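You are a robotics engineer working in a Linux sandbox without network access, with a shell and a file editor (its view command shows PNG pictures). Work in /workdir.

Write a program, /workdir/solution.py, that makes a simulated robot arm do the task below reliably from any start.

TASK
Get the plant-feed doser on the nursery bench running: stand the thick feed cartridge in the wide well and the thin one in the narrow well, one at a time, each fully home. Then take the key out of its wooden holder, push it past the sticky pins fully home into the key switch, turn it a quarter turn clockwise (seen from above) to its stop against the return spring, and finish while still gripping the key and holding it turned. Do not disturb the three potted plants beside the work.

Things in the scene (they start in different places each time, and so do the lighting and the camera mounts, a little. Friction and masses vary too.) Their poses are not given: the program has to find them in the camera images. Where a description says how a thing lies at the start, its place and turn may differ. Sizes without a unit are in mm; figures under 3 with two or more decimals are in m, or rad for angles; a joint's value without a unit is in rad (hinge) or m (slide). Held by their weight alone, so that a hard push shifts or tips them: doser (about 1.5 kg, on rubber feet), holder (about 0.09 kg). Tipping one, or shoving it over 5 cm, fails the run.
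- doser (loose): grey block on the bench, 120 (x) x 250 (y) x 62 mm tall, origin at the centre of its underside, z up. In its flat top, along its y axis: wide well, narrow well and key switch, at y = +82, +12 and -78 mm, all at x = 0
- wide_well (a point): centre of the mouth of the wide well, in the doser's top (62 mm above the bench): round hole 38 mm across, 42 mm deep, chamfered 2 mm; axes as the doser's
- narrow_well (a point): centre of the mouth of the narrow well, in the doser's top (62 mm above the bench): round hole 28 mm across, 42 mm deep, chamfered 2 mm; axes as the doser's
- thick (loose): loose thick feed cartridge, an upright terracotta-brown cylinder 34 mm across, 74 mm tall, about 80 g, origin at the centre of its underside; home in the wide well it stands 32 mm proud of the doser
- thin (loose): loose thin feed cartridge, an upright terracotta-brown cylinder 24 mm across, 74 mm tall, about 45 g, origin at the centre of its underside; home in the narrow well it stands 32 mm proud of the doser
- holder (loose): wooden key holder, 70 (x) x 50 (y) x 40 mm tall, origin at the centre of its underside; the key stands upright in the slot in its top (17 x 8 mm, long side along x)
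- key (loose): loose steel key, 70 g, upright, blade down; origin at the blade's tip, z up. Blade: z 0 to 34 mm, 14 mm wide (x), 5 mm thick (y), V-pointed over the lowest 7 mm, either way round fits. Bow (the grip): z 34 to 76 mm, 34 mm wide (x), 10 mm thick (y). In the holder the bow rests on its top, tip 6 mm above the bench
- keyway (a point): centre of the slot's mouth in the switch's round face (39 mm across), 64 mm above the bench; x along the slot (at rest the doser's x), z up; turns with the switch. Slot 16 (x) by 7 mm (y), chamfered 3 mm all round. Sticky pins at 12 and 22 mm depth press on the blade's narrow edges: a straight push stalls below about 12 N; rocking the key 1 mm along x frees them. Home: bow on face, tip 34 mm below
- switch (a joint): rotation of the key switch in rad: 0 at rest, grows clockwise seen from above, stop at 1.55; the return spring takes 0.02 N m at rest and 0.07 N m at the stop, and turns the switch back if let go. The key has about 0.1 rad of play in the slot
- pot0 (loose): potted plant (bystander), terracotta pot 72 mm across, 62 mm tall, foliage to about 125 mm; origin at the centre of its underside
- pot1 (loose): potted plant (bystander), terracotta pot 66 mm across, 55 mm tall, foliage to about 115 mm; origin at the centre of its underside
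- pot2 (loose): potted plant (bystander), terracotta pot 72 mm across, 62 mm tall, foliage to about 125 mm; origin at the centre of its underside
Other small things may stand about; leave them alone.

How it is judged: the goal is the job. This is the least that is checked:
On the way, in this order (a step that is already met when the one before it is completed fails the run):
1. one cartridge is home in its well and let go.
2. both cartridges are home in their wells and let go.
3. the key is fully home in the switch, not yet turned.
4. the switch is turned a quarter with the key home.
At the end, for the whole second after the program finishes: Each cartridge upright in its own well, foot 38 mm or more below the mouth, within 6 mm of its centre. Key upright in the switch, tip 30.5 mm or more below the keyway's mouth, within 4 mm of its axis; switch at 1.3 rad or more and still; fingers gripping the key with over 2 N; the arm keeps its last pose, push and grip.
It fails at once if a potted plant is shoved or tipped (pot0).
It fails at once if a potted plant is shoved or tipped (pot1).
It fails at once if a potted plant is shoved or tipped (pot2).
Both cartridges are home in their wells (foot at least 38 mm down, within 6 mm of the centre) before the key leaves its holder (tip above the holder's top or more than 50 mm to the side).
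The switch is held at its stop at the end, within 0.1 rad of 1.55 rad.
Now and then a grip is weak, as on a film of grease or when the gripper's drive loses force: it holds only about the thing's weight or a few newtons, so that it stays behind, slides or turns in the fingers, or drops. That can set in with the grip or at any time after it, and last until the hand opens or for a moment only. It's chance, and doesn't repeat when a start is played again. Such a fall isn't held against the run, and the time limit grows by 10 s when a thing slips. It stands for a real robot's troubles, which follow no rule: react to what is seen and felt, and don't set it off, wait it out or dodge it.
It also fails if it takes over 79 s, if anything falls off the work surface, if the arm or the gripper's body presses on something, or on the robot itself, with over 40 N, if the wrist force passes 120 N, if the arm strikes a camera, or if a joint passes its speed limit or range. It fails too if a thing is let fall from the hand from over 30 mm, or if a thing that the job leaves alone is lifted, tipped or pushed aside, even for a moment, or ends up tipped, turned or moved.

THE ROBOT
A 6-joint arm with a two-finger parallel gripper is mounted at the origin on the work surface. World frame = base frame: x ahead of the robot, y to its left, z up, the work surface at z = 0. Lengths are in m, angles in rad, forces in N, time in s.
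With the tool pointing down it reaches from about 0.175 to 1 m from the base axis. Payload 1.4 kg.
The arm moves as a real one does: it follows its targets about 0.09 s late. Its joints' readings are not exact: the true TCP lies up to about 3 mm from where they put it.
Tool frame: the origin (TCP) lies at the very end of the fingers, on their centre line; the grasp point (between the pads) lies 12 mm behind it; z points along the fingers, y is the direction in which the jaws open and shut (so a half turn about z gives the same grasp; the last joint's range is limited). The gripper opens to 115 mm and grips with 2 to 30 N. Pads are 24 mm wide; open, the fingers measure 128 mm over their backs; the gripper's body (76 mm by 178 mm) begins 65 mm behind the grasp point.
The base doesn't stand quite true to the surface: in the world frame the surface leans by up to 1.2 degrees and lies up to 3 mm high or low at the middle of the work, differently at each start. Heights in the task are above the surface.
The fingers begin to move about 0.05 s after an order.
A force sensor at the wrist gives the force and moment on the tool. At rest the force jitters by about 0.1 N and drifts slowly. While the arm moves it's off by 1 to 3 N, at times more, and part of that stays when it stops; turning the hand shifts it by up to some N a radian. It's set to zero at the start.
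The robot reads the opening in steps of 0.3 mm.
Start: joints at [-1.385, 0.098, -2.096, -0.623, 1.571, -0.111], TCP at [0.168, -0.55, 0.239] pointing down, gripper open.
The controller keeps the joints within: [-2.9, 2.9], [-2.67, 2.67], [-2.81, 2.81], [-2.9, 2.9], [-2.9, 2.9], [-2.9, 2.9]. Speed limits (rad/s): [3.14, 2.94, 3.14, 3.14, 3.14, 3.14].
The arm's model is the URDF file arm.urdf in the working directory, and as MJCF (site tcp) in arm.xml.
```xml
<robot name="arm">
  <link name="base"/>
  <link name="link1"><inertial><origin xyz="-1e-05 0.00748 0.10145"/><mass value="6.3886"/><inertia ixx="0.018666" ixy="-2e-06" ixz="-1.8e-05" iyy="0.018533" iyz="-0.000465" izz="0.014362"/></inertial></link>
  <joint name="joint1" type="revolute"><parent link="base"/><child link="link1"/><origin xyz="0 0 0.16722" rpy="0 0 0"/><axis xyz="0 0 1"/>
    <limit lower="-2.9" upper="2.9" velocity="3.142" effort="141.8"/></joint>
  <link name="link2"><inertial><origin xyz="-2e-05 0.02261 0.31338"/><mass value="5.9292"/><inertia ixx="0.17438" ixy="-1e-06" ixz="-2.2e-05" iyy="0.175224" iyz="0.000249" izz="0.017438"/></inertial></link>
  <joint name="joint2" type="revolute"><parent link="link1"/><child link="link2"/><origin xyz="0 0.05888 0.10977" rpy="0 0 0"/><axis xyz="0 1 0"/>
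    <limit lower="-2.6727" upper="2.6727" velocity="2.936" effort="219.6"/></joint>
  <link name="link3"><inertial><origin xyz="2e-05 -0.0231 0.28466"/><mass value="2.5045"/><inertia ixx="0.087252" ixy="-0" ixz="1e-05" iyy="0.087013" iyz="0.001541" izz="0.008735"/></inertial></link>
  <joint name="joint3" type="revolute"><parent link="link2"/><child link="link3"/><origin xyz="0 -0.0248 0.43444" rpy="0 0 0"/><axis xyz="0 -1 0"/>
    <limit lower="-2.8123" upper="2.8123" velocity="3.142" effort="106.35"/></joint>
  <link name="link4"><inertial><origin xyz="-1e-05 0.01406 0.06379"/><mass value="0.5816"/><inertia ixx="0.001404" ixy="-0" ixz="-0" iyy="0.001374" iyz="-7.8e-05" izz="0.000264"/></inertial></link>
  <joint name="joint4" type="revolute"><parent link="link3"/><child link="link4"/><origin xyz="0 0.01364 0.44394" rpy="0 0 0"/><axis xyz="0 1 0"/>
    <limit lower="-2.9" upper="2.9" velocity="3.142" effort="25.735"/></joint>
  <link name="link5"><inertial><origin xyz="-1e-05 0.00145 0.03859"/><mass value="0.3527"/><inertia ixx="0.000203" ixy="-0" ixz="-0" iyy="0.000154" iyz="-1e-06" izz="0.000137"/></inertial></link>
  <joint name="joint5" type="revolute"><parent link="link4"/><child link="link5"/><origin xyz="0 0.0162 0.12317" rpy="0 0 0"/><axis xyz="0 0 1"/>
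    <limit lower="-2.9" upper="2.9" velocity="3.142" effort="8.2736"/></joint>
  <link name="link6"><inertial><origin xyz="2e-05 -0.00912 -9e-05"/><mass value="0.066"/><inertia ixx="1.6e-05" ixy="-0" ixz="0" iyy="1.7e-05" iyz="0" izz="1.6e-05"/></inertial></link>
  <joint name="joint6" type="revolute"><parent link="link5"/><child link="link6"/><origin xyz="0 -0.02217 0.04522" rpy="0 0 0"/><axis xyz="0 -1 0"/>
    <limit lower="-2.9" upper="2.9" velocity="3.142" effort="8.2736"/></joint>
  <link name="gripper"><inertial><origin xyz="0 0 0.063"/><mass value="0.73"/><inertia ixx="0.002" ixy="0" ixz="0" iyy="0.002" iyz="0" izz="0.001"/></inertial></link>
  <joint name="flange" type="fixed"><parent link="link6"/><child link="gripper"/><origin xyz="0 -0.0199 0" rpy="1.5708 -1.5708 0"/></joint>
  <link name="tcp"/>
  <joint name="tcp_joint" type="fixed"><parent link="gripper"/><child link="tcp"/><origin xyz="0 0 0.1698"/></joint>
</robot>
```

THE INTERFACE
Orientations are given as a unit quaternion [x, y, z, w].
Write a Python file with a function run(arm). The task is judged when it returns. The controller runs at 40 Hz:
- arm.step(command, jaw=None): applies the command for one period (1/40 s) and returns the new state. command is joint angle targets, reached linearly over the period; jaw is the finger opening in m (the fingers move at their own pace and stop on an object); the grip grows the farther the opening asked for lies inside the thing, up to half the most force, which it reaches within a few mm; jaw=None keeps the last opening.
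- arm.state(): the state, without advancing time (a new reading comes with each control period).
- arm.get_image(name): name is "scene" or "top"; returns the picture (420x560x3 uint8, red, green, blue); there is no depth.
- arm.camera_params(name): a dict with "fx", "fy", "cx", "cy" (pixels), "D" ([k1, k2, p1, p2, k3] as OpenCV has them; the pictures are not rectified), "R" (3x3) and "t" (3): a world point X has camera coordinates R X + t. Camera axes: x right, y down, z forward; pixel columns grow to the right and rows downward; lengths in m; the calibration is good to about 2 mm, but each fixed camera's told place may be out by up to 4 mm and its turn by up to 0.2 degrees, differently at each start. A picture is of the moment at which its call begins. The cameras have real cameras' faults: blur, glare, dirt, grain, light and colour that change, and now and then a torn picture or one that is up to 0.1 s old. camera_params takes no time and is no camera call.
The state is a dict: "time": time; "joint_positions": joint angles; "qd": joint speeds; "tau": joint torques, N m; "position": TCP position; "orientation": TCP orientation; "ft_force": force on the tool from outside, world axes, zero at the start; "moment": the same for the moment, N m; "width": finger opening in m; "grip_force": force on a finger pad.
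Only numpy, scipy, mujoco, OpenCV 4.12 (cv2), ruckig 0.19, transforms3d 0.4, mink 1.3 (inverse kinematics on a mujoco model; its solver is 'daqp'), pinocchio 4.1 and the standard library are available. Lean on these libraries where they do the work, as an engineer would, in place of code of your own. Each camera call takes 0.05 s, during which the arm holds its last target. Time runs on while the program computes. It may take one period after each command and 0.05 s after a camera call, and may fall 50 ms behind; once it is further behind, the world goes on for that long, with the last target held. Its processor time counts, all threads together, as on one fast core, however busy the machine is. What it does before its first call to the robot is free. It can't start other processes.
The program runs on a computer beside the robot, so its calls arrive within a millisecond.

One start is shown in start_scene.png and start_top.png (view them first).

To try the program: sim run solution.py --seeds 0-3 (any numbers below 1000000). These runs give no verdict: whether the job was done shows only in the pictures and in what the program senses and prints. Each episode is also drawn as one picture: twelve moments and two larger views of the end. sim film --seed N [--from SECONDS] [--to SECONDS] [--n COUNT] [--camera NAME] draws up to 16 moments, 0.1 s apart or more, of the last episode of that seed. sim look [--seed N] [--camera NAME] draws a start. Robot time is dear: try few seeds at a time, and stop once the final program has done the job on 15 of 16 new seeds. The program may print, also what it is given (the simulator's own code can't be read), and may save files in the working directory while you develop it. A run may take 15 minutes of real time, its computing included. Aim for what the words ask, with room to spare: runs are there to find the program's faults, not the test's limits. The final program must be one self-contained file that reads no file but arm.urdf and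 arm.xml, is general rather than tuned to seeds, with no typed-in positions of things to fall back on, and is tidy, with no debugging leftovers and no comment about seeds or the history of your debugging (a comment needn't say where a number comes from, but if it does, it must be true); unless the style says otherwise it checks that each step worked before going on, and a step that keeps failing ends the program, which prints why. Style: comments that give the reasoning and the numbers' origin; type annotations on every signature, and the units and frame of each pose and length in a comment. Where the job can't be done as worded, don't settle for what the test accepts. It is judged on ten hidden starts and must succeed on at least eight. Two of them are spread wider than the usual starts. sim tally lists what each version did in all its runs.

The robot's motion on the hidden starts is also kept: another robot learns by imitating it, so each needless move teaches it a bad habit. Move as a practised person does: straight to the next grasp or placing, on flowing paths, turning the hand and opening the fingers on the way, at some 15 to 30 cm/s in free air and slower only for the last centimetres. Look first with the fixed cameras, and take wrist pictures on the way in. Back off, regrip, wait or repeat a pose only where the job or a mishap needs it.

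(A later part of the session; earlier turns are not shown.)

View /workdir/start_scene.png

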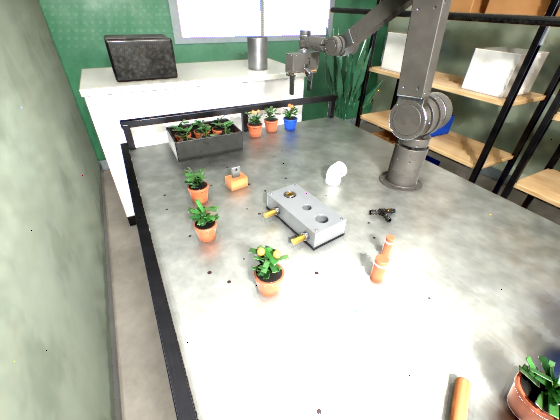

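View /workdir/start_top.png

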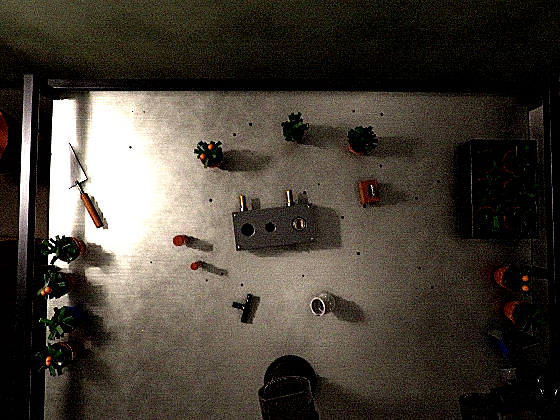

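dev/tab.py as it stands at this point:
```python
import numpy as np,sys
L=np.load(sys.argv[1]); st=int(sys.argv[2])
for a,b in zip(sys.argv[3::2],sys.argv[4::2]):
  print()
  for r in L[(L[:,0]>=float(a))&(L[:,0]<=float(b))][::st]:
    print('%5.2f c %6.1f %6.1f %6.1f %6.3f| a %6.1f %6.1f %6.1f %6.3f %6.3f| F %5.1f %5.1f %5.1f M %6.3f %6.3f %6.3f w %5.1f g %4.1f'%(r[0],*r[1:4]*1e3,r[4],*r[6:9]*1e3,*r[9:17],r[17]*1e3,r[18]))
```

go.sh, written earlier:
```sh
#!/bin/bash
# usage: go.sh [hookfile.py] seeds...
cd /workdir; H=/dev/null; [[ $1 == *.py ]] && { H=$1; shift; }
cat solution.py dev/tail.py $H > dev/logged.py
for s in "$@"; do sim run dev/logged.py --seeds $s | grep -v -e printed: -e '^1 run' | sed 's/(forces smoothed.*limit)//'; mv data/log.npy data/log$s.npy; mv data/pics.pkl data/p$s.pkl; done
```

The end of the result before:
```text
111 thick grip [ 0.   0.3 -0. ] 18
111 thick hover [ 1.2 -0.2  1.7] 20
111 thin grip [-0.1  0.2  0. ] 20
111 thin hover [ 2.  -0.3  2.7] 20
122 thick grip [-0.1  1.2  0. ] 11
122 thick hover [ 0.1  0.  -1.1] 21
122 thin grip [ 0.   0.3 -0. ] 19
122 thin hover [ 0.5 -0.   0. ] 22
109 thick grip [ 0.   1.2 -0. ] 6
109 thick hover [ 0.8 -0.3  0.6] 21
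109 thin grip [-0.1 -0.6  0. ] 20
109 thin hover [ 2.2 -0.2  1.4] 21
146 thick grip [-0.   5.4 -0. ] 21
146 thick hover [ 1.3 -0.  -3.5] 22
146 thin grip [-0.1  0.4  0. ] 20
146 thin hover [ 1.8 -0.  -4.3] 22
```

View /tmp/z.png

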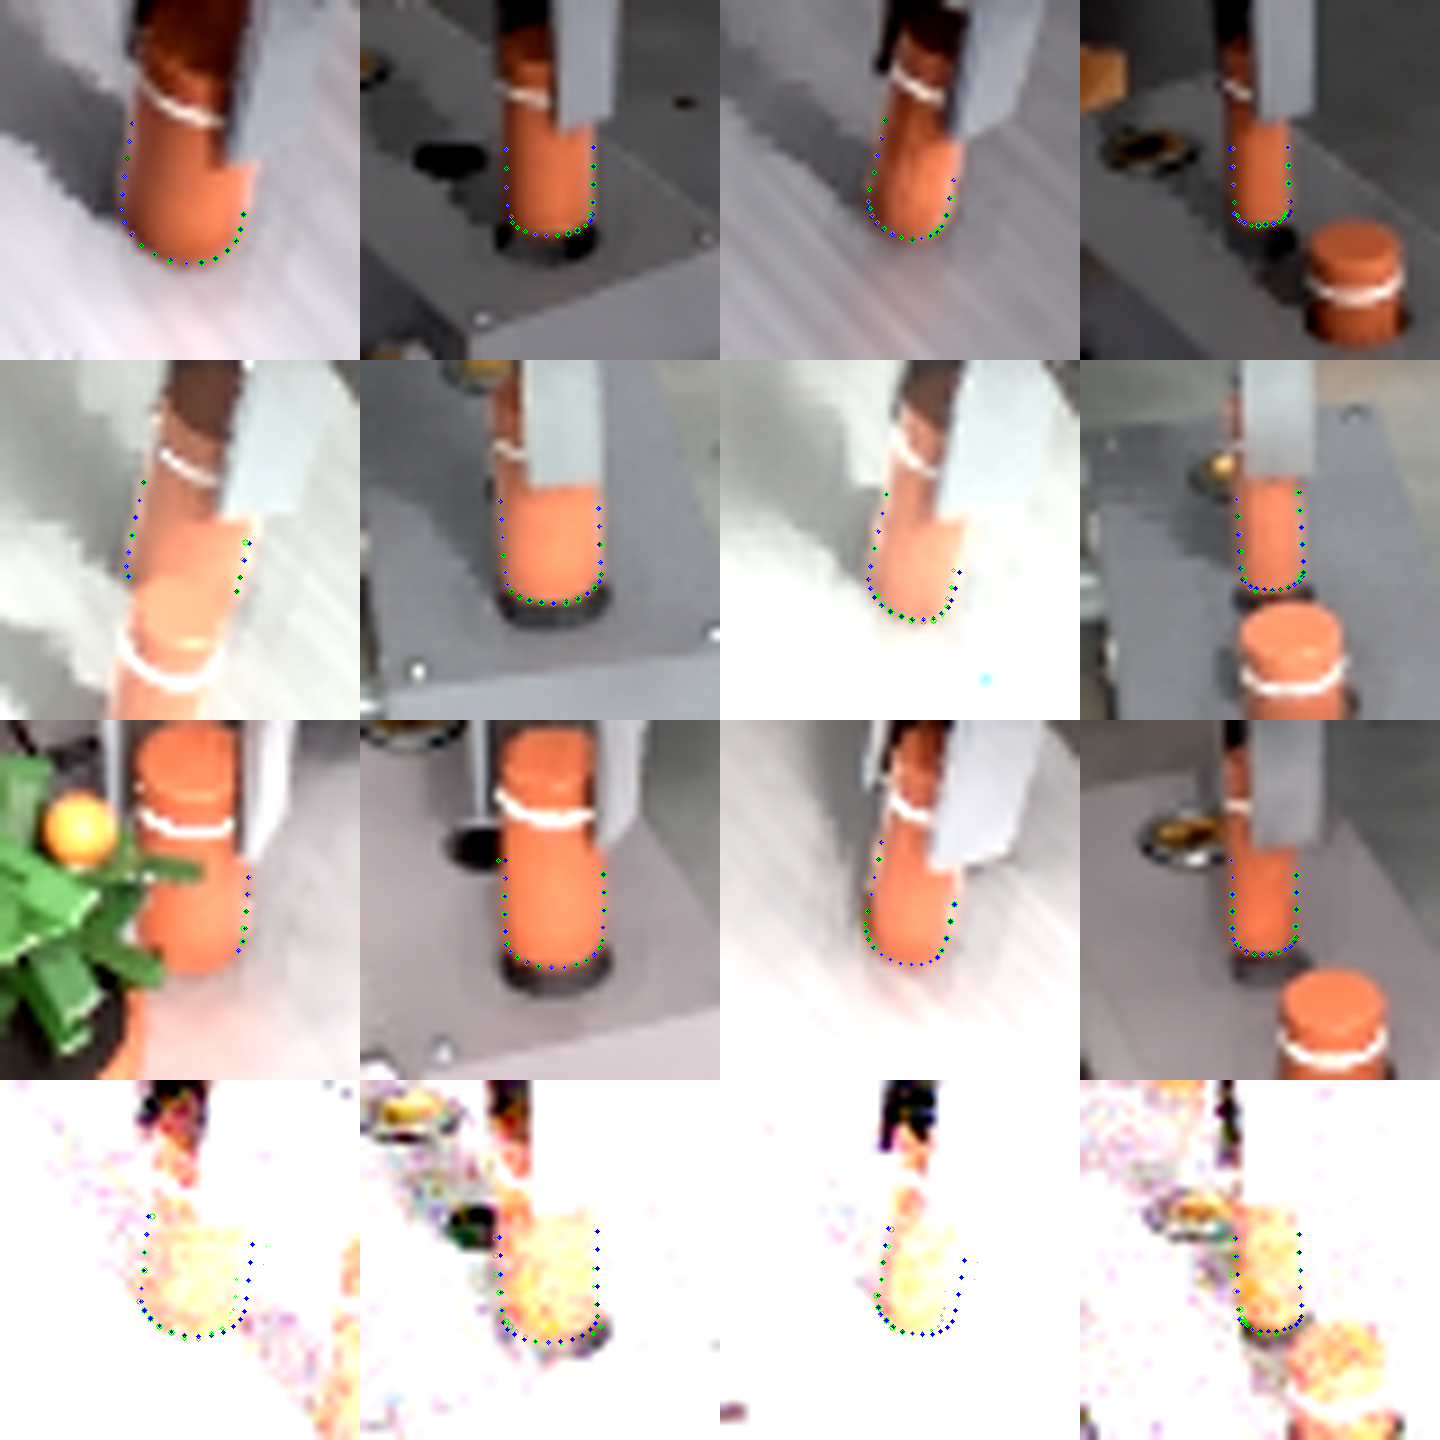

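```bash
cd /workdir; cat > dev/hookA.py <<'E'
_pers=Job.persist
def _pp(self,name,att):
    d={'thick':(.003,.005),'thin':(-.007,-.003),'key':(.003,-.007)}[name]
    self.things['doser']=self.things['doser'].moved(*d); return _pers(self,name,att)
Job.persist=_pp
E
cat > dev/hookB.py <<'E'
# weak drive (about 3 N) from the grip on thick, and on the key once it nears the pins; each until the hand opens
_D={'thick':0,'key':0}
_st=None
def _weak(s,q,jaw=None):
    h=_H[0] if _H else None
    if h and h.load:
        k={34:'thick',10:'key'}.get(round(h.load.width*1e3))
        if k and _D[k]==0 and (k=='thick' and h.pose[2]>0.056 or k=='key' and h.pose[2]<0.105 and np.hypot(*(h.pose-h.closed_at)[:2])>.05): _D[k]=1; _D['w']=h.width; print('INJECT weak',k)
        if k and _D[k]==1: jaw=_D['w']-0.0004
    elif h:
        for k in ('thick','key'):
            if _D[k]==1: _D[k]=2
    return s.a.step(q,jaw)
_A.step=_weak; _H=[]
def HOOK(h): _H[:]=[h]
E
dev/go.sh dev/hookA.py 101; dev/go.sh dev/hookB.py 102
```

```text
seed 101: ran (42.66 s, 0.38 s of it while the program computed)
  peaks : {'wrist_N': 24.57, 'joint_speed': 0.38}
    [8.31] press z 113.6 dxy [-0.2  0. ] F [-3.3 -0.3 12.2] maxlat 4.2 maxFz 13.2
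    [8.31] The thick cartridge caught the rim: shifting it.
    [9.08] press z 113.3 dxy [-0.3 -0. ] F [-2.  -0.6 11.5] maxlat 5.6 maxFz 16.4
    [9.08] The thick cartridge caught the rim: shifting it.
    [10.91] press z 71.6 dxy [-0.2 -0. ] F [-2.8 -0.3 10.6] maxlat 3.5 maxFz 10.7
    [15.96] press z 112.7 dxy [-0.  0.] F [-1.1  0.6  9.8] maxlat 1.6 maxFz 9.7
    [15.96] The thin cartridge caught the rim: shifting it.
    [16.73] press z 112.5 dxy [-0.   0.1] F [-0.9  1.2  8.9] maxlat 1.8 maxFz 10.1
    [16.73] The thin cartridge caught the rim: shifting it.
    [18.56] press z 71.1 dxy [-0.1  0. ] F [-2.9  0.6 10.3] maxlat 3.1 maxFz 10.9
    [23.08] press z 112.8 dxy [-0.1  0. ] F [-1.3  0.5  8.5] maxlat 1.4 maxFz 7.9
    [23.08] The key is held up at the mouth: shifting it.
    [23.93] press z 113.0 dxy [-0.1  0. ] F [-1.6  0.3  8.5] maxlat 2.0 maxFz 8.9
    [23.93] The key is held up at the mouth: shifting it.
    [26.18] press z 80.0 dxy [0.6 1.1] F [-3.1  0.9 16.3] maxlat 3.6 maxFz 15.9
    [27.23] The key is not held firmly at the stop (0.73 rad, 0.15 N m): gripping again.
    [30.08] press z 91.5 dxy [0.9 0.2] F [-7.2  1.8 17.4] maxlat 7.6 maxFz 17.8
    [31.36] The key is not held firmly at the stop (1.00 rad, 0.16 N m): gripping again.
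    [35.28] press z 69.0 dxy [ 0.  -0.4] F [-0.1 -1.1  1.1] maxlat 1.2 maxFz 1.6
    [35.28] The key was not felt to go home: gripping again.
    [37.71] press z 68.9 dxy [-0.1 -0.5] F [ 0.4  0.  -0.8] maxlat 3.1 maxFz 9.4
    [37.71] The key was not felt to go home: gripping again.
    [39.01] press z 91.9 dxy [0.8 0.1] F [-7.5  1.3 16.2] maxlat 8.7 maxFz 20.7
    [40.13] The key is not held firmly at the stop (0.82 rad, 0.15 N m): gripping again.
    [41.36] Stopped: the key is not in place after 5 tries.
seed 101 drawn, picture: /workdir/pics/film_92_101.png
seed 102: ran (25.68 s, 0.41 s of it while the program computed)
  peaks : {'wrist_N': 20.65, 'joint_speed': 0.37}
    [5.41] INJECT weak thick
    [8.68] press z 72.3 dxy [-0.2 -0. ] F [-3.5 -0.8 11.8] maxlat 3.8 maxFz 11.4
    [15.48] press z 72.1 dxy [-0.1  0. ] F [-2.8 -0.1 10.9] maxlat 3.3 maxFz 11.0
    [20.38] INJECT weak key
    [21.96] press z 78.2 dxy [ 1.7 -0.1] F [-4.6  1.1 20. ] maxlat 5.5 maxFz 20.0
    [24.38] Done: the key is held at the stop (hand turned 1.78 rad, 0.29 N m).
seed 102 drawn, picture: /workdir/pics/film_93_102.png
```

```bash
cd /workdir; python dev/tab.py data/log101.npy 2 24.8 27.3; python dev/tab.py data/log101.npy 4 29.5 35.3; python dev/tab.py data/log102.npy 4 5.3 5.9; python dev/tab.py data/log110.npy 4 23 25.5
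```

View /workdir/pics/film_92_101.png

```text

24.81 c  651.5 -133.3  108.9  0.074| a  651.8 -133.5  111.2  0.074 -0.000| F  -0.6  -0.9  -0.9 M  0.035 -0.018 -0.047 w   9.8 g 15.0
24.86 c  651.5 -133.3  107.8  0.074| a  651.9 -133.5  109.9  0.074 -0.000| F  -0.5  -0.5  -0.7 M  0.029 -0.023 -0.047 w   9.8 g 15.0
24.91 c  651.5 -133.3  106.7  0.074| a  651.8 -133.5  108.6  0.074 -0.000| F  -0.4  -0.8  -0.7 M  0.033 -0.023 -0.038 w   9.8 g 15.0
24.96 c  651.5 -133.3  105.3  0.074| a  651.8 -133.4  107.3  0.074 -0.000| F  -0.5  -0.7  -0.4 M  0.097 -0.075 -0.051 w   9.8 g 15.0
25.01 c  651.5 -133.3  103.7  0.074| a  651.9 -133.3  106.3  0.074 -0.001| F  -0.3  -0.7  -0.1 M  0.113 -0.144 -0.049 w   9.8 g 15.0
25.06 c  651.5 -133.3  101.9  0.074| a  652.0 -133.2  105.0  0.074 -0.001| F   0.2   0.2   0.1 M  0.260 -0.217 -0.063 w   9.8 g 15.0
25.11 c  651.5 -133.3  100.2  0.074| a  652.0 -133.2  103.4  0.074 -0.002| F   0.5   0.5   0.3 M  0.316 -0.274 -0.060 w   9.8 g 15.0
25.16 c  651.5 -133.2   98.4  0.074| a  652.0 -133.1  101.6  0.074 -0.002| F   0.6   0.7   0.1 M  0.389 -0.332 -0.061 w   9.8 g 15.0
25.21 c  651.6 -133.2   96.7  0.074| a  652.0 -133.1   99.7  0.074 -0.001| F   1.2   0.8  -0.2 M  0.461 -0.388 -0.064 w   9.8 g 15.0
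25.26 c  651.6 -133.1   94.9  0.074| a  652.0 -133.0   97.8  0.074 -0.001| F   1.0   1.2   0.1 M  0.517 -0.455 -0.060 w   9.8 g 15.0
25.31 c  651.7 -133.1   93.2  0.074| a  652.0 -133.0   96.0  0.074 -0.001| F   1.1   1.2   0.0 M  0.521 -0.488 -0.061 w   9.8 g 15.0
25.36 c  651.8 -133.0   91.4  0.074| a  652.0 -133.0   94.2  0.074 -0.001| F   1.4   0.9   0.2 M  0.540 -0.501 -0.067 w   9.8 g 15.0
25.41 c  651.8 -132.9   89.7  0.074| a  652.1 -133.0   92.5  0.074 -0.001| F   1.9   0.9   0.1 M  0.542 -0.519 -0.060 w   9.8 g 15.0
25.46 c  651.9 -132.9   87.9  0.074| a  652.1 -133.0   90.7  0.074 -0.001| F   1.7   1.3   0.3 M  0.568 -0.544 -0.067 w   9.8 g 15.0
25.51 c  652.0 -132.8   86.2  0.074| a  652.2 -133.0   89.0  0.074 -0.001| F   1.7   1.7   0.2 M  0.616 -0.557 -0.062 w   9.8 g 15.0
25.56 c  652.1 -132.7   84.5  0.074| a  652.2 -133.0   87.2  0.074 -0.001| F   1.6   1.6   0.2 M  0.628 -0.561 -0.070 w   9.8 g 15.0
25.61 c  652.2 -132.6   83.1  0.074| a  652.2 -132.9   85.5  0.073 -0.001| F   2.2   1.4   0.6 M  0.567 -0.585 -0.065 w   9.8 g 15.0
25.66 c  652.3 -132.5   81.8  0.074| a  652.3 -132.9   83.8  0.073 -0.000| F   2.1   1.1   0.3 M  0.473 -0.620 -0.055 w   9.8 g 15.0
25.71 c  652.4 -132.4   80.8  0.074| a  652.3 -132.9   82.4  0.073 -0.000| F   2.3   0.3   0.3 M  0.373 -0.662 -0.061 w   9.8 g 15.0
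25.76 c  652.6 -132.4   80.0  0.074| a  652.3 -132.8   81.1  0.073  0.000| F   2.3   0.2   0.5 M  0.292 -0.692 -0.067 w   9.8 g 15.0
25.81 c  652.7 -132.4   79.2  0.074| a  652.3 -132.8   80.2  0.073  0.000| F   2.3  -0.1   1.8 M  0.219 -0.685 -0.054 w   9.8 g 15.0
25.86 c  652.8 -132.3   78.6  0.074| a  652.8 -132.9   80.0  0.073 -0.002| F  -2.2   0.8  11.0 M  0.438  0.345 -0.049 w   9.8 g 15.0
25.91 c  652.7 -132.3   78.1  0.074| a  653.3 -133.2   80.1  0.073 -0.003| F  -2.4   0.2  10.2 M  0.292  0.376 -0.052 w   9.8 g 15.0
25.96 c  652.6 -132.3   77.6  0.074| a  653.6 -133.3   80.0  0.073 -0.003| F  -2.7   0.2  11.4 M  0.255  0.470 -0.046 w   9.8 g 15.0
26.01 c  652.6 -132.3   77.2  0.074| a  653.8 -133.4   80.0  0.073 -0.004| F  -3.0  -0.0  12.7 M  0.253  0.556 -0.045 w   9.8 g 15.0
26.06 c  652.5 -132.2   76.9  0.074| a  654.1 -133.5   80.0  0.073 -0.005| F  -3.4   0.1  14.0 M  0.241  0.624 -0.043 w   9.8 g 15.0
26.11 c  652.3 -132.2   76.5  0.074| a  654.3 -133.6   80.0  0.073 -0.006| F  -3.7   0.0  14.8 M  0.241  0.671 -0.047 w   9.8 g 15.0
26.16 c  652.2 -132.2   76.2  0.074| a  654.4 -133.7   80.0  0.073 -0.007| F  -3.6  -0.1  15.3 M  0.227  0.674 -0.050 w   9.8 g 15.0
26.21 c  652.1 -132.2   76.2  0.071| a  654.6 -133.7   80.0  0.073 -0.007| F  -3.9  -0.1  16.1 M  0.243  0.739 -0.053 w   9.8 g 15.0
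26.26 c  651.9 -132.1   76.3  0.059| a  654.7 -133.7   80.0  0.071 -0.008| F  -3.6  -0.2  15.7 M  0.225  0.702 -0.024 w   9.8 g 15.0
26.31 c  651.7 -132.1   76.3  0.036| a  654.7 -133.8   80.0  0.062 -0.008| F  -2.7  -0.5  14.1 M  0.142  0.489 -0.023 w   9.8 g 15.0
26.36 c  651.5 -132.0   76.4  0.004| a  654.7 -133.8   80.0  0.045 -0.008| F  -2.1  -0.8  14.2 M  0.125  0.371 -0.012 w   9.8 g 15.0
26.41 c  651.4 -132.0   76.5 -0.039| a  654.7 -133.8   80.0  0.017 -0.009| F  -1.9  -0.4  15.4 M  0.124  0.348 -0.009 w   9.8 g 15.0
26.46 c  651.3 -132.0   76.6 -0.091| a  654.6 -133.8   80.0 -0.020 -0.009| F  -1.1  -0.8  16.3 M  0.083  0.336 -0.004 w   9.8 g 15.0
26.51 c  651.2 -131.9   76.7 -0.151| a  654.6 -133.9   80.0 -0.067 -0.009| F  -1.3  -1.5  15.8 M -0.118  0.347  0.014 w   9.8 g 15.0
26.56 c  651.1 -132.0   76.8 -0.211| a  654.4 -134.2   79.9 -0.121 -0.009| F  -3.2  -2.7  15.4 M -0.383  0.690  0.038 w   9.8 g 15.0
26.61 c  650.9 -132.1   76.9 -0.271| a  654.0 -134.4   79.9 -0.179 -0.009| F  -6.5  -4.0  16.5 M -0.626  1.048  0.061 w   9.8 g 15.0
26.66 c  650.7 -132.2   77.0 -0.331| a  653.6 -134.6   79.8 -0.239 -0.009| F  -7.1  -4.3  16.7 M -0.772  1.367  0.093 w   9.8 g 15.0
26.71 c  650.3 -132.4   77.1 -0.391| a  653.1 -134.8   79.7 -0.298 -0.009| F  -8.4  -5.1  17.9 M -0.788  1.600  0.109 w   9.8 g 15.0
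26.76 c  649.8 -132.7   77.2 -0.451| a  652.5 -135.0   79.7 -0.358 -0.009| F  -9.0  -4.9  18.6 M -0.764  1.765  0.117 w   9.8 g 15.0
26.81 c  649.4 -132.9   77.3 -0.511| a  651.9 -135.1   79.7 -0.418 -0.008| F -11.0  -4.5  19.0 M -0.689  1.978  0.142 w   9.8 g 15.0
26.86 c  648.8 -133.1   77.5 -0.571| a  651.2 -135.3   79.6 -0.478 -0.008| F -11.9  -3.8  19.5 M -0.595  2.178  0.151 w  10.1 g 15.0
26.91 c  648.2 -133.2   77.6 -0.631| a  650.5 -135.4   79.6 -0.538 -0.008| F -12.8  -3.4  19.9 M -0.502  2.226  0.157 w  10.1 g 15.0
26.96 c  647.9 -133.3   77.7 -0.661| a  649.8 -135.4   79.6 -0.598 -0.008| F -12.1  -3.0  19.5 M -0.426  2.171  0.143 w  10.1 g 15.0
27.01 c  647.9 -133.3   77.7 -0.661| a  649.2 -135.4   79.6 -0.637 -0.007| F -10.1  -3.0  18.4 M -0.419  1.969  0.138 w  10.1 g 15.0
27.06 c  647.9 -133.3   77.7 -0.661| a  648.9 -135.3   79.6 -0.653 -0.007| F  -9.4  -2.6  17.1 M -0.453  1.839  0.135 w   9.8 g 15.0
27.11 c  647.9 -133.3   77.7 -0.661| a  648.9 -135.3   79.6 -0.658 -0.007| F -10.2  -2.3  17.7 M -0.448  1.964  0.137 w  10.1 g 15.0
27.16 c  647.9 -133.3   77.7 -0.661| a  648.9 -135.3   79.6 -0.660 -0.007| F -10.6  -2.6  17.6 M -0.446  2.012  0.142 w  10.1 g 15.0
27.21 c  647.9 -133.3   77.7 -0.661| a  648.8 -135.3   79.6 -0.661 -0.007| F -10.7  -2.6  17.7 M -0.451  2.030  0.148 w  10.1 g 15.0
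27.26 c  647.9 -133.3   77.7 -0.661| a  648.8 -135.3   79.6 -0.661 -0.007| F -10.6  -2.5  17.8 M -0.451  2.034  0.155 w  10.1 g 15.0

29.51 c  649.5 -134.0   92.6  0.074| a  648.2 -133.8   91.7  0.073  0.005| F  -0.6  -1.4  -0.6 M  0.029 -0.015 -0.049 w  38.0 g  0.0
29.61 c  649.5 -134.0   92.0  0.074| a  648.9 -134.0   90.9  0.073  0.002| F  -0.8  -0.9  -0.2 M  0.031 -0.016 -0.045 w  37.0 g  0.0
29.71 c  649.5 -134.0   92.0  0.074| a  649.1 -134.1   91.4  0.073  0.001| F  -0.6  -1.0   0.2 M  0.025 -0.024 -0.048 w  24.5 g  0.0
29.81 c  649.5 -134.0   92.0  0.074| a  649.3 -134.1   91.9  0.073  0.000| F  -0.1  -0.5  -0.9 M  0.081 -0.073 -0.061 w   9.8 g 14.7
29.91 c  649.5 -134.0   89.4  0.074| a  649.5 -134.0   92.1  0.074 -0.000| F  -0.9  -0.9  -0.7 M  0.039  0.003 -0.048 w   9.8 g 15.0
30.01 c  650.0 -133.9   88.5  0.074| a  650.9 -134.4   91.6  0.074 -0.006| F  -5.6   0.6  14.4 M  0.358  0.983 -0.026 w   9.8 g 15.0
30.11 c  650.2 -133.7   88.2  0.071| a  652.3 -134.5   91.5  0.074 -0.008| F  -8.0   0.8  13.7 M  0.446  1.501 -0.036 w   9.8 g 15.0
30.21 c  649.5 -133.5   88.3  0.036| a  652.4 -134.2   91.5  0.063 -0.008| F  -6.5   0.6  13.0 M  0.501  1.124 -0.031 w   9.8 g 15.0
30.31 c  648.9 -133.2   88.5 -0.039| a  652.2 -133.9   91.5  0.019 -0.008| F  -4.1   0.8  11.4 M  0.505  0.613 -0.015 w   9.8 g 15.0
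30.41 c  648.6 -133.0   88.6 -0.151| a  651.6 -133.8   91.5 -0.065 -0.008| F  -5.4  -0.3  12.4 M  0.104  0.892  0.040 w   9.8 g 15.0
30.51 c  648.0 -133.0   88.7 -0.271| a  650.9 -134.0   91.5 -0.178 -0.007| F  -8.5  -1.1  13.8 M -0.101  1.543  0.093 w   9.8 g 15.0
30.61 c  647.1 -133.1   88.8 -0.391| a  650.0 -133.9   91.5 -0.297 -0.007| F  -8.3  -1.2  15.0 M -0.306  1.685  0.110 w   9.8 g 15.0
30.71 c  646.1 -133.2   89.0 -0.511| a  648.9 -133.8   91.5 -0.416 -0.006| F  -9.8  -1.5  14.2 M -0.291  1.778  0.111 w   9.8 g 15.1
30.81 c  645.1 -133.4   89.1 -0.631| a  647.7 -133.8   91.4 -0.536 -0.006| F  -9.8  -1.0  14.9 M -0.104  1.945  0.139 w   9.8 g 15.1
30.91 c  644.1 -133.4   89.3 -0.751| a  646.5 -133.5   91.4 -0.656 -0.005| F  -9.9  -0.5  15.0 M  0.084  2.038  0.143 w   9.8 g 15.1
31.01 c  643.0 -133.4   89.5 -0.871| a  645.3 -133.2   91.4 -0.776 -0.005| F  -9.8   0.8  14.4 M  0.250  2.035  0.155 w  10.1 g 15.1
31.11 c  642.4 -133.3   89.5 -0.931| a  644.2 -132.7   91.4 -0.889 -0.004| F  -9.9   2.2  14.8 M  0.461  2.052  0.155 w  10.1 g 15.2
31.21 c  642.4 -133.3   89.5 -0.931| a  643.7 -132.5   91.4 -0.923 -0.003| F  -9.2   2.2  13.3 M  0.489  1.875  0.157 w  10.1 g 15.1
31.31 c  642.4 -133.3   89.5 -0.931| a  643.7 -132.4   91.4 -0.928 -0.003| F  -9.6   2.4  13.6 M  0.510  1.937  0.160 w  10.1 g 15.1
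31.41 c  642.4 -133.3   89.5 -0.929| a  643.7 -132.4   91.4 -0.928 -0.003| F  -9.4   2.4  13.6 M  0.502  1.942  0.159 w  10.1 g 15.1
31.51 c  642.4 -133.3   89.5 -0.908| a  643.7 -132.5   91.4 -0.922 -0.003| F  -9.3   2.0  13.8 M  0.452  1.894  0.142 w  10.1 g 15.1
31.61 c  642.4 -133.3   89.5 -0.857| a  643.7 -132.5   91.5 -0.893 -0.004| F  -7.1   0.7  11.7 M  0.214  1.490  0.107 w   9.8 g 15.1
31.71 c  642.4 -133.3   89.5 -0.776| a  643.8 -132.7   91.5 -0.835 -0.004| F  -4.4  -0.3   8.2 M -0.053  0.790  0.051 w   9.8 g 15.0
31.81 c  642.4 -133.3   89.5 -0.678| a  644.0 -132.8   91.6 -0.751 -0.005| F  -0.8  -1.3   4.8 M -0.206  0.036  0.008 w   9.8 g 15.0
31.91 c  642.4 -133.3   89.5 -0.578| a  644.0 -132.9   91.7 -0.654 -0.005| F  -0.0  -1.8   3.6 M -0.247 -0.194 -0.011 w   9.8 g 15.0
32.01 c  642.4 -133.3   89.5 -0.479| a  644.1 -132.9   91.7 -0.555 -0.006| F   1.8  -1.6   1.5 M -0.245 -0.560 -0.036 w   9.8 g 15.0
32.11 c  644.1 -132.9   93.7 -0.479| a  644.1 -132.7   92.3 -0.490 -0.002| F   2.6  -1.1  -2.4 M -0.115 -0.843 -0.030 w   9.8 g 15.0
32.21 c  644.1 -132.9   93.7 -0.479| a  644.8 -133.0   94.1 -0.480 -0.002| F   0.7  -1.9  -1.7 M -0.268 -0.353 -0.027 w   9.8 g 15.0
32.31 c  644.1 -132.9   93.7 -0.479| a  644.8 -133.0   94.2 -0.479 -0.002| F   1.4  -2.0  -1.6 M -0.317 -0.489 -0.026 w   9.8 g 15.0
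32.41 c  644.1 -132.9   93.7 -0.479| a  644.4 -132.8   93.9 -0.479 -0.000| F  -0.7  -0.5  -0.1 M  0.031 -0.004 -0.033 w  16.2 g  0.0
32.51 c  644.1 -132.9   97.7 -0.479| a  644.1 -132.7   94.0 -0.479  0.001| F  -0.4  -0.4  -0.5 M  0.022 -0.018 -0.039 w  31.1 g  0.0
32.61 c  644.1 -132.9  107.7 -0.477| a  643.1 -132.5   97.3 -0.478  0.005| F  -0.6  -0.9  -0.8 M  0.026 -0.009 -0.044 w  37.2 g  0.0
32.71 c  644.2 -132.9  121.8 -0.460| a  642.4 -132.4  108.0 -0.473  0.006| F  -0.6  -1.5  -1.4 M  0.027  0.003 -0.030 w  37.8 g  0.0
32.81 c  644.2 -132.9  134.7 -0.414| a  643.5 -132.9  124.9 -0.449  0.001| F  -1.3  -0.6   0.3 M  0.030 -0.010 -0.036 w  38.0 g  0.0
32.91 c  644.3 -132.9  141.3 -0.333| a  645.1 -133.6  139.9 -0.395 -0.006| F  -0.7  -1.0  -0.2 M  0.021 -0.011 -0.037 w  38.0 g  0.0
33.01 c  644.5 -133.0  142.8 -0.224| a  645.7 -133.7  146.8 -0.307 -0.008| F  -0.8  -1.0  -0.1 M  0.028 -0.010 -0.044 w  38.0 g  0.0
33.11 c  644.6 -133.0  141.7 -0.112| a  645.4 -133.6  147.0 -0.198 -0.007| F  -0.6  -0.9   0.3 M  0.030  0.003 -0.038 w  38.0 g  0.0
33.21 c  644.8 -133.0  136.7 -0.017| a  645.4 -133.6  145.3 -0.090 -0.005| F  -1.1  -0.5   0.1 M  0.030 -0.007 -0.032 w  38.0 g  0.0
33.31 c  644.8 -133.0  126.8  0.042| a  646.5 -133.9  140.5 -0.005 -0.008| F  -1.3  -1.0   0.7 M  0.029 -0.013 -0.035 w  38.0 g  0.0
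33.41 c  644.9 -133.0  113.9  0.068| a  646.7 -133.8  130.0  0.046 -0.008| F  -0.9  -0.4  -0.0 M  0.026 -0.014 -0.047 w  38.0 g  0.0
33.51 c  644.9 -133.0  102.2  0.074| a  646.3 -133.5  115.6  0.068 -0.006| F  -0.1  -1.0  -0.5 M  0.023 -0.013 -0.043 w  38.0 g  0.0
33.61 c  644.9 -133.0   95.4  0.074| a  644.9 -132.9  101.2  0.073  0.000| F  -0.6  -0.5  -0.3 M  0.034 -0.017 -0.049 w  38.0 g  0.0
33.71 c  644.9 -133.0   92.6  0.074| a  644.1 -132.6   93.0  0.074  0.003| F  -0.7  -0.6  -0.5 M  0.023 -0.026 -0.048 w  38.0 g  0.0
33.81 c  644.9 -133.0   92.0  0.074| a  644.6 -132.7   91.6  0.074  0.002| F  -0.5  -0.8  -0.1 M  0.026 -0.025 -0.051 w  38.0 g  0.0
33.91 c  644.9 -133.0   92.0  0.074| a  644.8 -132.8   91.9  0.074  0.000| F  -0.5  -0.9   0.1 M  0.032 -0.019 -0.049 w  28.2 g  0.0
34.01 c  644.9 -133.0   92.0  0.074| a  644.9 -132.8   92.1  0.074 -0.000| F  -0.5  -0.8   0.2 M  0.045 -0.031 -0.042 w  13.0 g  0.0
34.11 c  644.9 -133.0   90.2  0.074| a  644.9 -133.0   92.2  0.074 -0.000| F  -0.5  -2.0  -1.0 M -0.225 -0.037 -0.047 w   9.8 g 15.0
34.21 c  644.9 -133.1   86.8  0.074| a  645.8 -133.3   91.8  0.074 -0.004| F  -0.8  -1.7   1.6 M -0.157  0.010 -0.045 w   9.8 g  9.9
34.31 c  644.9 -133.1   83.5  0.074| a  645.8 -133.3   88.0  0.074 -0.003| F  -1.0  -2.1   0.8 M -0.226 -0.028 -0.052 w   9.8 g  8.0
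34.41 c  644.9 -133.1   81.1  0.074| a  645.4 -133.3   83.5  0.074 -0.001| F  -0.5  -2.4   0.9 M -0.308 -0.045 -0.054 w   9.8 g  8.0
34.51 c  644.9 -133.1   79.5  0.074| a  645.0 -133.3   80.5  0.073  0.000| F  -0.4  -2.8   0.7 M -0.373 -0.054 -0.053 w   9.8 g  8.0
34.61 c  644.9 -133.1   78.0  0.074| a  645.0 -133.3   79.1  0.073 -0.000| F  -0.4  -2.9   0.9 M -0.356 -0.039 -0.058 w   9.8 g  8.0
34.71 c  644.9 -133.1   76.5  0.074| a  645.0 -133.3   77.9  0.073 -0.000| F  -0.7  -2.5   0.8 M -0.324 -0.035 -0.053 w   9.8 g  8.0
34.81 c  644.9 -133.1   75.0  0.074| a  645.1 -133.3   76.5  0.074 -0.001| F  -0.4  -2.9   1.1 M -0.375 -0.042 -0.058 w   9.8 g  8.0
34.91 c  644.9 -133.2   73.5  0.074| a  645.0 -133.3   74.9  0.074 -0.000| F  -0.5  -3.1   1.0 M -0.443 -0.059 -0.065 w   9.8 g  8.0
35.01 c  644.9 -133.3   72.0  0.074| a  644.9 -133.3   73.2  0.074 -0.000| F  -0.6  -3.0   1.0 M -0.412 -0.055 -0.050 w   9.8 g  8.0
35.11 c  644.9 -133.3   70.5  0.074| a  644.9 -133.3   71.6  0.074 -0.000| F  -0.5  -3.1   1.0 M -0.398 -0.045 -0.051 w   9.8 g  8.0
35.21 c  644.9 -133.4   69.0  0.074| a  644.9 -133.3   70.1  0.074  0.000| F  -0.5  -3.0   0.9 M -0.379 -0.051 -0.047 w   9.8 g  8.0

 5.31 c  502.4  225.0   57.1 -0.165| a  502.3  225.0   52.9 -0.165  0.000| F   0.3   0.2  -1.0 M -0.003 -0.020 -0.013 w  33.8 g 15.0
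 5.41 c  502.7  224.6   67.3 -0.165| a  501.6  224.7   57.2 -0.166  0.004| F   0.5   0.7  -1.1 M -0.003 -0.002 -0.003 w  33.8 g 15.0
 5.51 c  505.2  221.4   82.1 -0.165| a  502.2  223.8   68.7 -0.166  0.003| F  -0.1   0.8  -1.7 M  0.025  0.007  0.002 w  33.8 g 15.0
 5.61 c  511.5  213.1   97.6 -0.165| a  505.3  219.9   85.0 -0.164  0.002| F  -1.1  -0.4  -0.9 M  0.032  0.034  0.004 w  33.8 g 15.0
 5.71 c  522.5  198.7  110.5 -0.165| a  513.3  210.9  102.1 -0.163 -0.002| F  -0.4   1.5   0.3 M  0.038  0.023 -0.001 w  33.8 g 13.5
 5.81 c  536.8  180.1  121.4 -0.165| a  525.5  195.7  115.9 -0.163 -0.005| F  -0.4   1.2  -0.6 M  0.025  0.005  0.003 w  33.8 g 13.2

23.00 c  501.9 -121.2   78.2 -0.001| a  504.0 -121.7   80.1 -0.001 -0.007| F  -7.2   5.5  25.6 M  0.885  1.328  0.044 w   9.8 g 15.0
23.10 c  501.2 -120.7   78.6 -0.026| a  503.9 -121.7   80.1 -0.007 -0.007| F  -4.5   4.9  21.6 M  0.763  0.845  0.071 w   9.8 g 15.0
23.20 c  501.0 -120.4   78.8 -0.091| a  503.5 -121.5   80.3 -0.042 -0.007| F   3.1   1.2   9.0 M -0.014 -0.840  0.040 w   9.8 g 15.0
23.30 c  501.5 -120.4   78.8 -0.196| a  503.4 -121.5   80.3 -0.117 -0.007| F   4.6  -0.2   6.3 M -0.233 -0.996  0.051 w   9.8 g 15.0
23.40 c  502.1 -120.5   78.8 -0.316| a  503.4 -121.3   80.3 -0.225 -0.007| F   3.5   2.2   7.8 M  0.197 -0.806  0.062 w   9.8 g 15.0
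23.50 c  502.5 -120.3   78.8 -0.436| a  503.7 -120.9   80.3 -0.343 -0.006| F   1.6   4.2   9.2 M  0.521 -0.489  0.076 w   9.8 g 15.0
23.60 c  502.7 -120.0   78.9 -0.556| a  503.9 -120.4   80.3 -0.463 -0.006| F   2.3   4.5  10.2 M  0.699 -0.347  0.083 w   9.8 g 15.0
23.70 c  502.9 -119.6   78.9 -0.676| a  504.2 -119.9   80.3 -0.583 -0.005| F   2.2   4.0   9.2 M  0.702 -0.520  0.082 w   9.8 g 15.0
23.80 c  503.2 -119.3   78.9 -0.796| a  504.4 -119.5   80.3 -0.703 -0.005| F   3.1   4.6   8.1 M  0.649 -0.726  0.089 w   9.8 g 15.0
23.90 c  503.6 -118.9   78.9 -0.916| a  504.8 -119.1   80.3 -0.823 -0.004| F   3.5   4.1   8.7 M  0.673 -0.727  0.078 w   9.8 g 15.0
24.00 c  504.0 -118.5   78.9 -1.036| a  505.2 -118.7   80.3 -0.942 -0.003| F   3.0   3.5   8.3 M  0.650 -0.731  0.091 w   9.8 g 15.0
24.10 c  504.4 -118.2   78.9 -1.156| a  505.7 -118.4   80.3 -1.062 -0.003| F   3.7   2.6   6.5 M  0.538 -0.863  0.090 w   9.8 g 15.0
24.20 c  504.9 -117.9   78.9 -1.273| a  506.2 -118.1   80.4 -1.182 -0.002| F   4.1   2.2   6.8 M  0.455 -0.898  0.084 w   9.8 g 15.0
24.30 c  505.4 -117.7   78.9 -1.371| a  506.7 -118.0   80.3 -1.294 -0.002| F   3.7   2.4   7.7 M  0.404 -0.799  0.098 w   9.8 g 15.0
24.40 c  505.8 -117.5   78.9 -1.451| a  507.1 -117.8   80.3 -1.388 -0.001| F   2.9   1.7   8.2 M  0.343 -0.709  0.091 w   9.8 g 15.0
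24.50 c  506.2 -117.3   78.9 -1.516| a  507.5 -117.7   80.3 -1.464 -0.001| F   2.9   1.9   8.0 M  0.275 -0.649  0.088 w   9.8 g 15.0
24.60 c  506.6 -117.1   78.9 -1.569| a  507.8 -117.7   80.3 -1.527 -0.001| F   2.5   0.7   8.7 M  0.201 -0.564  0.087 w   9.8 g 15.0
24.70 c  506.8 -117.0   78.9 -1.612| a  508.0 -117.7   80.3 -1.578 -0.001| F   1.9   0.3   8.7 M  0.159 -0.447  0.079 w   9.8 g 15.0
24.80 c  507.1 -117.0   78.9 -1.652| a  508.3 -117.7   80.3 -1.621 -0.001| F   1.0   0.6   8.9 M  0.109 -0.405  0.084 w   9.8 g 15.0
24.90 c  507.3 -116.9   78.9 -1.692| a  508.4 -117.7   80.3 -1.661 -0.001| F   1.3  -0.2   8.3 M  0.062 -0.405  0.088 w   9.8 g 15.0
25.00 c  507.5 -116.9   78.9 -1.732| a  508.6 -117.7   80.4 -1.701 -0.001| F   1.4  -0.2   8.7 M  0.034 -0.393  0.084 w   9.8 g 15.0
25.10 c  507.7 -116.9   79.0 -1.772| a  508.8 -117.7   80.4 -1.741 -0.001| F   1.2   0.0   8.4 M -0.018 -0.396  0.158 w   9.8 g 15.0
25.20 c  507.8 -116.9   79.0 -1.782| a  509.0 -117.7   80.3 -1.773 -0.001| F   0.9  -0.1   9.0 M -0.010 -0.282  0.269 w   9.8 g 15.0
25.30 c  507.8 -116.9   79.0 -1.782| a  509.0 -117.7   80.3 -1.780 -0.001| F   1.3  -0.1   8.7 M -0.023 -0.290  0.297 w  10.1 g 15.1
25.40 c  507.8 -116.9   79.0 -1.782| a  509.0 -117.7   80.3 -1.781 -0.001| F   1.2  -0.2   8.8 M -0.039 -0.304  0.292 w  10.1 g 15.1
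```

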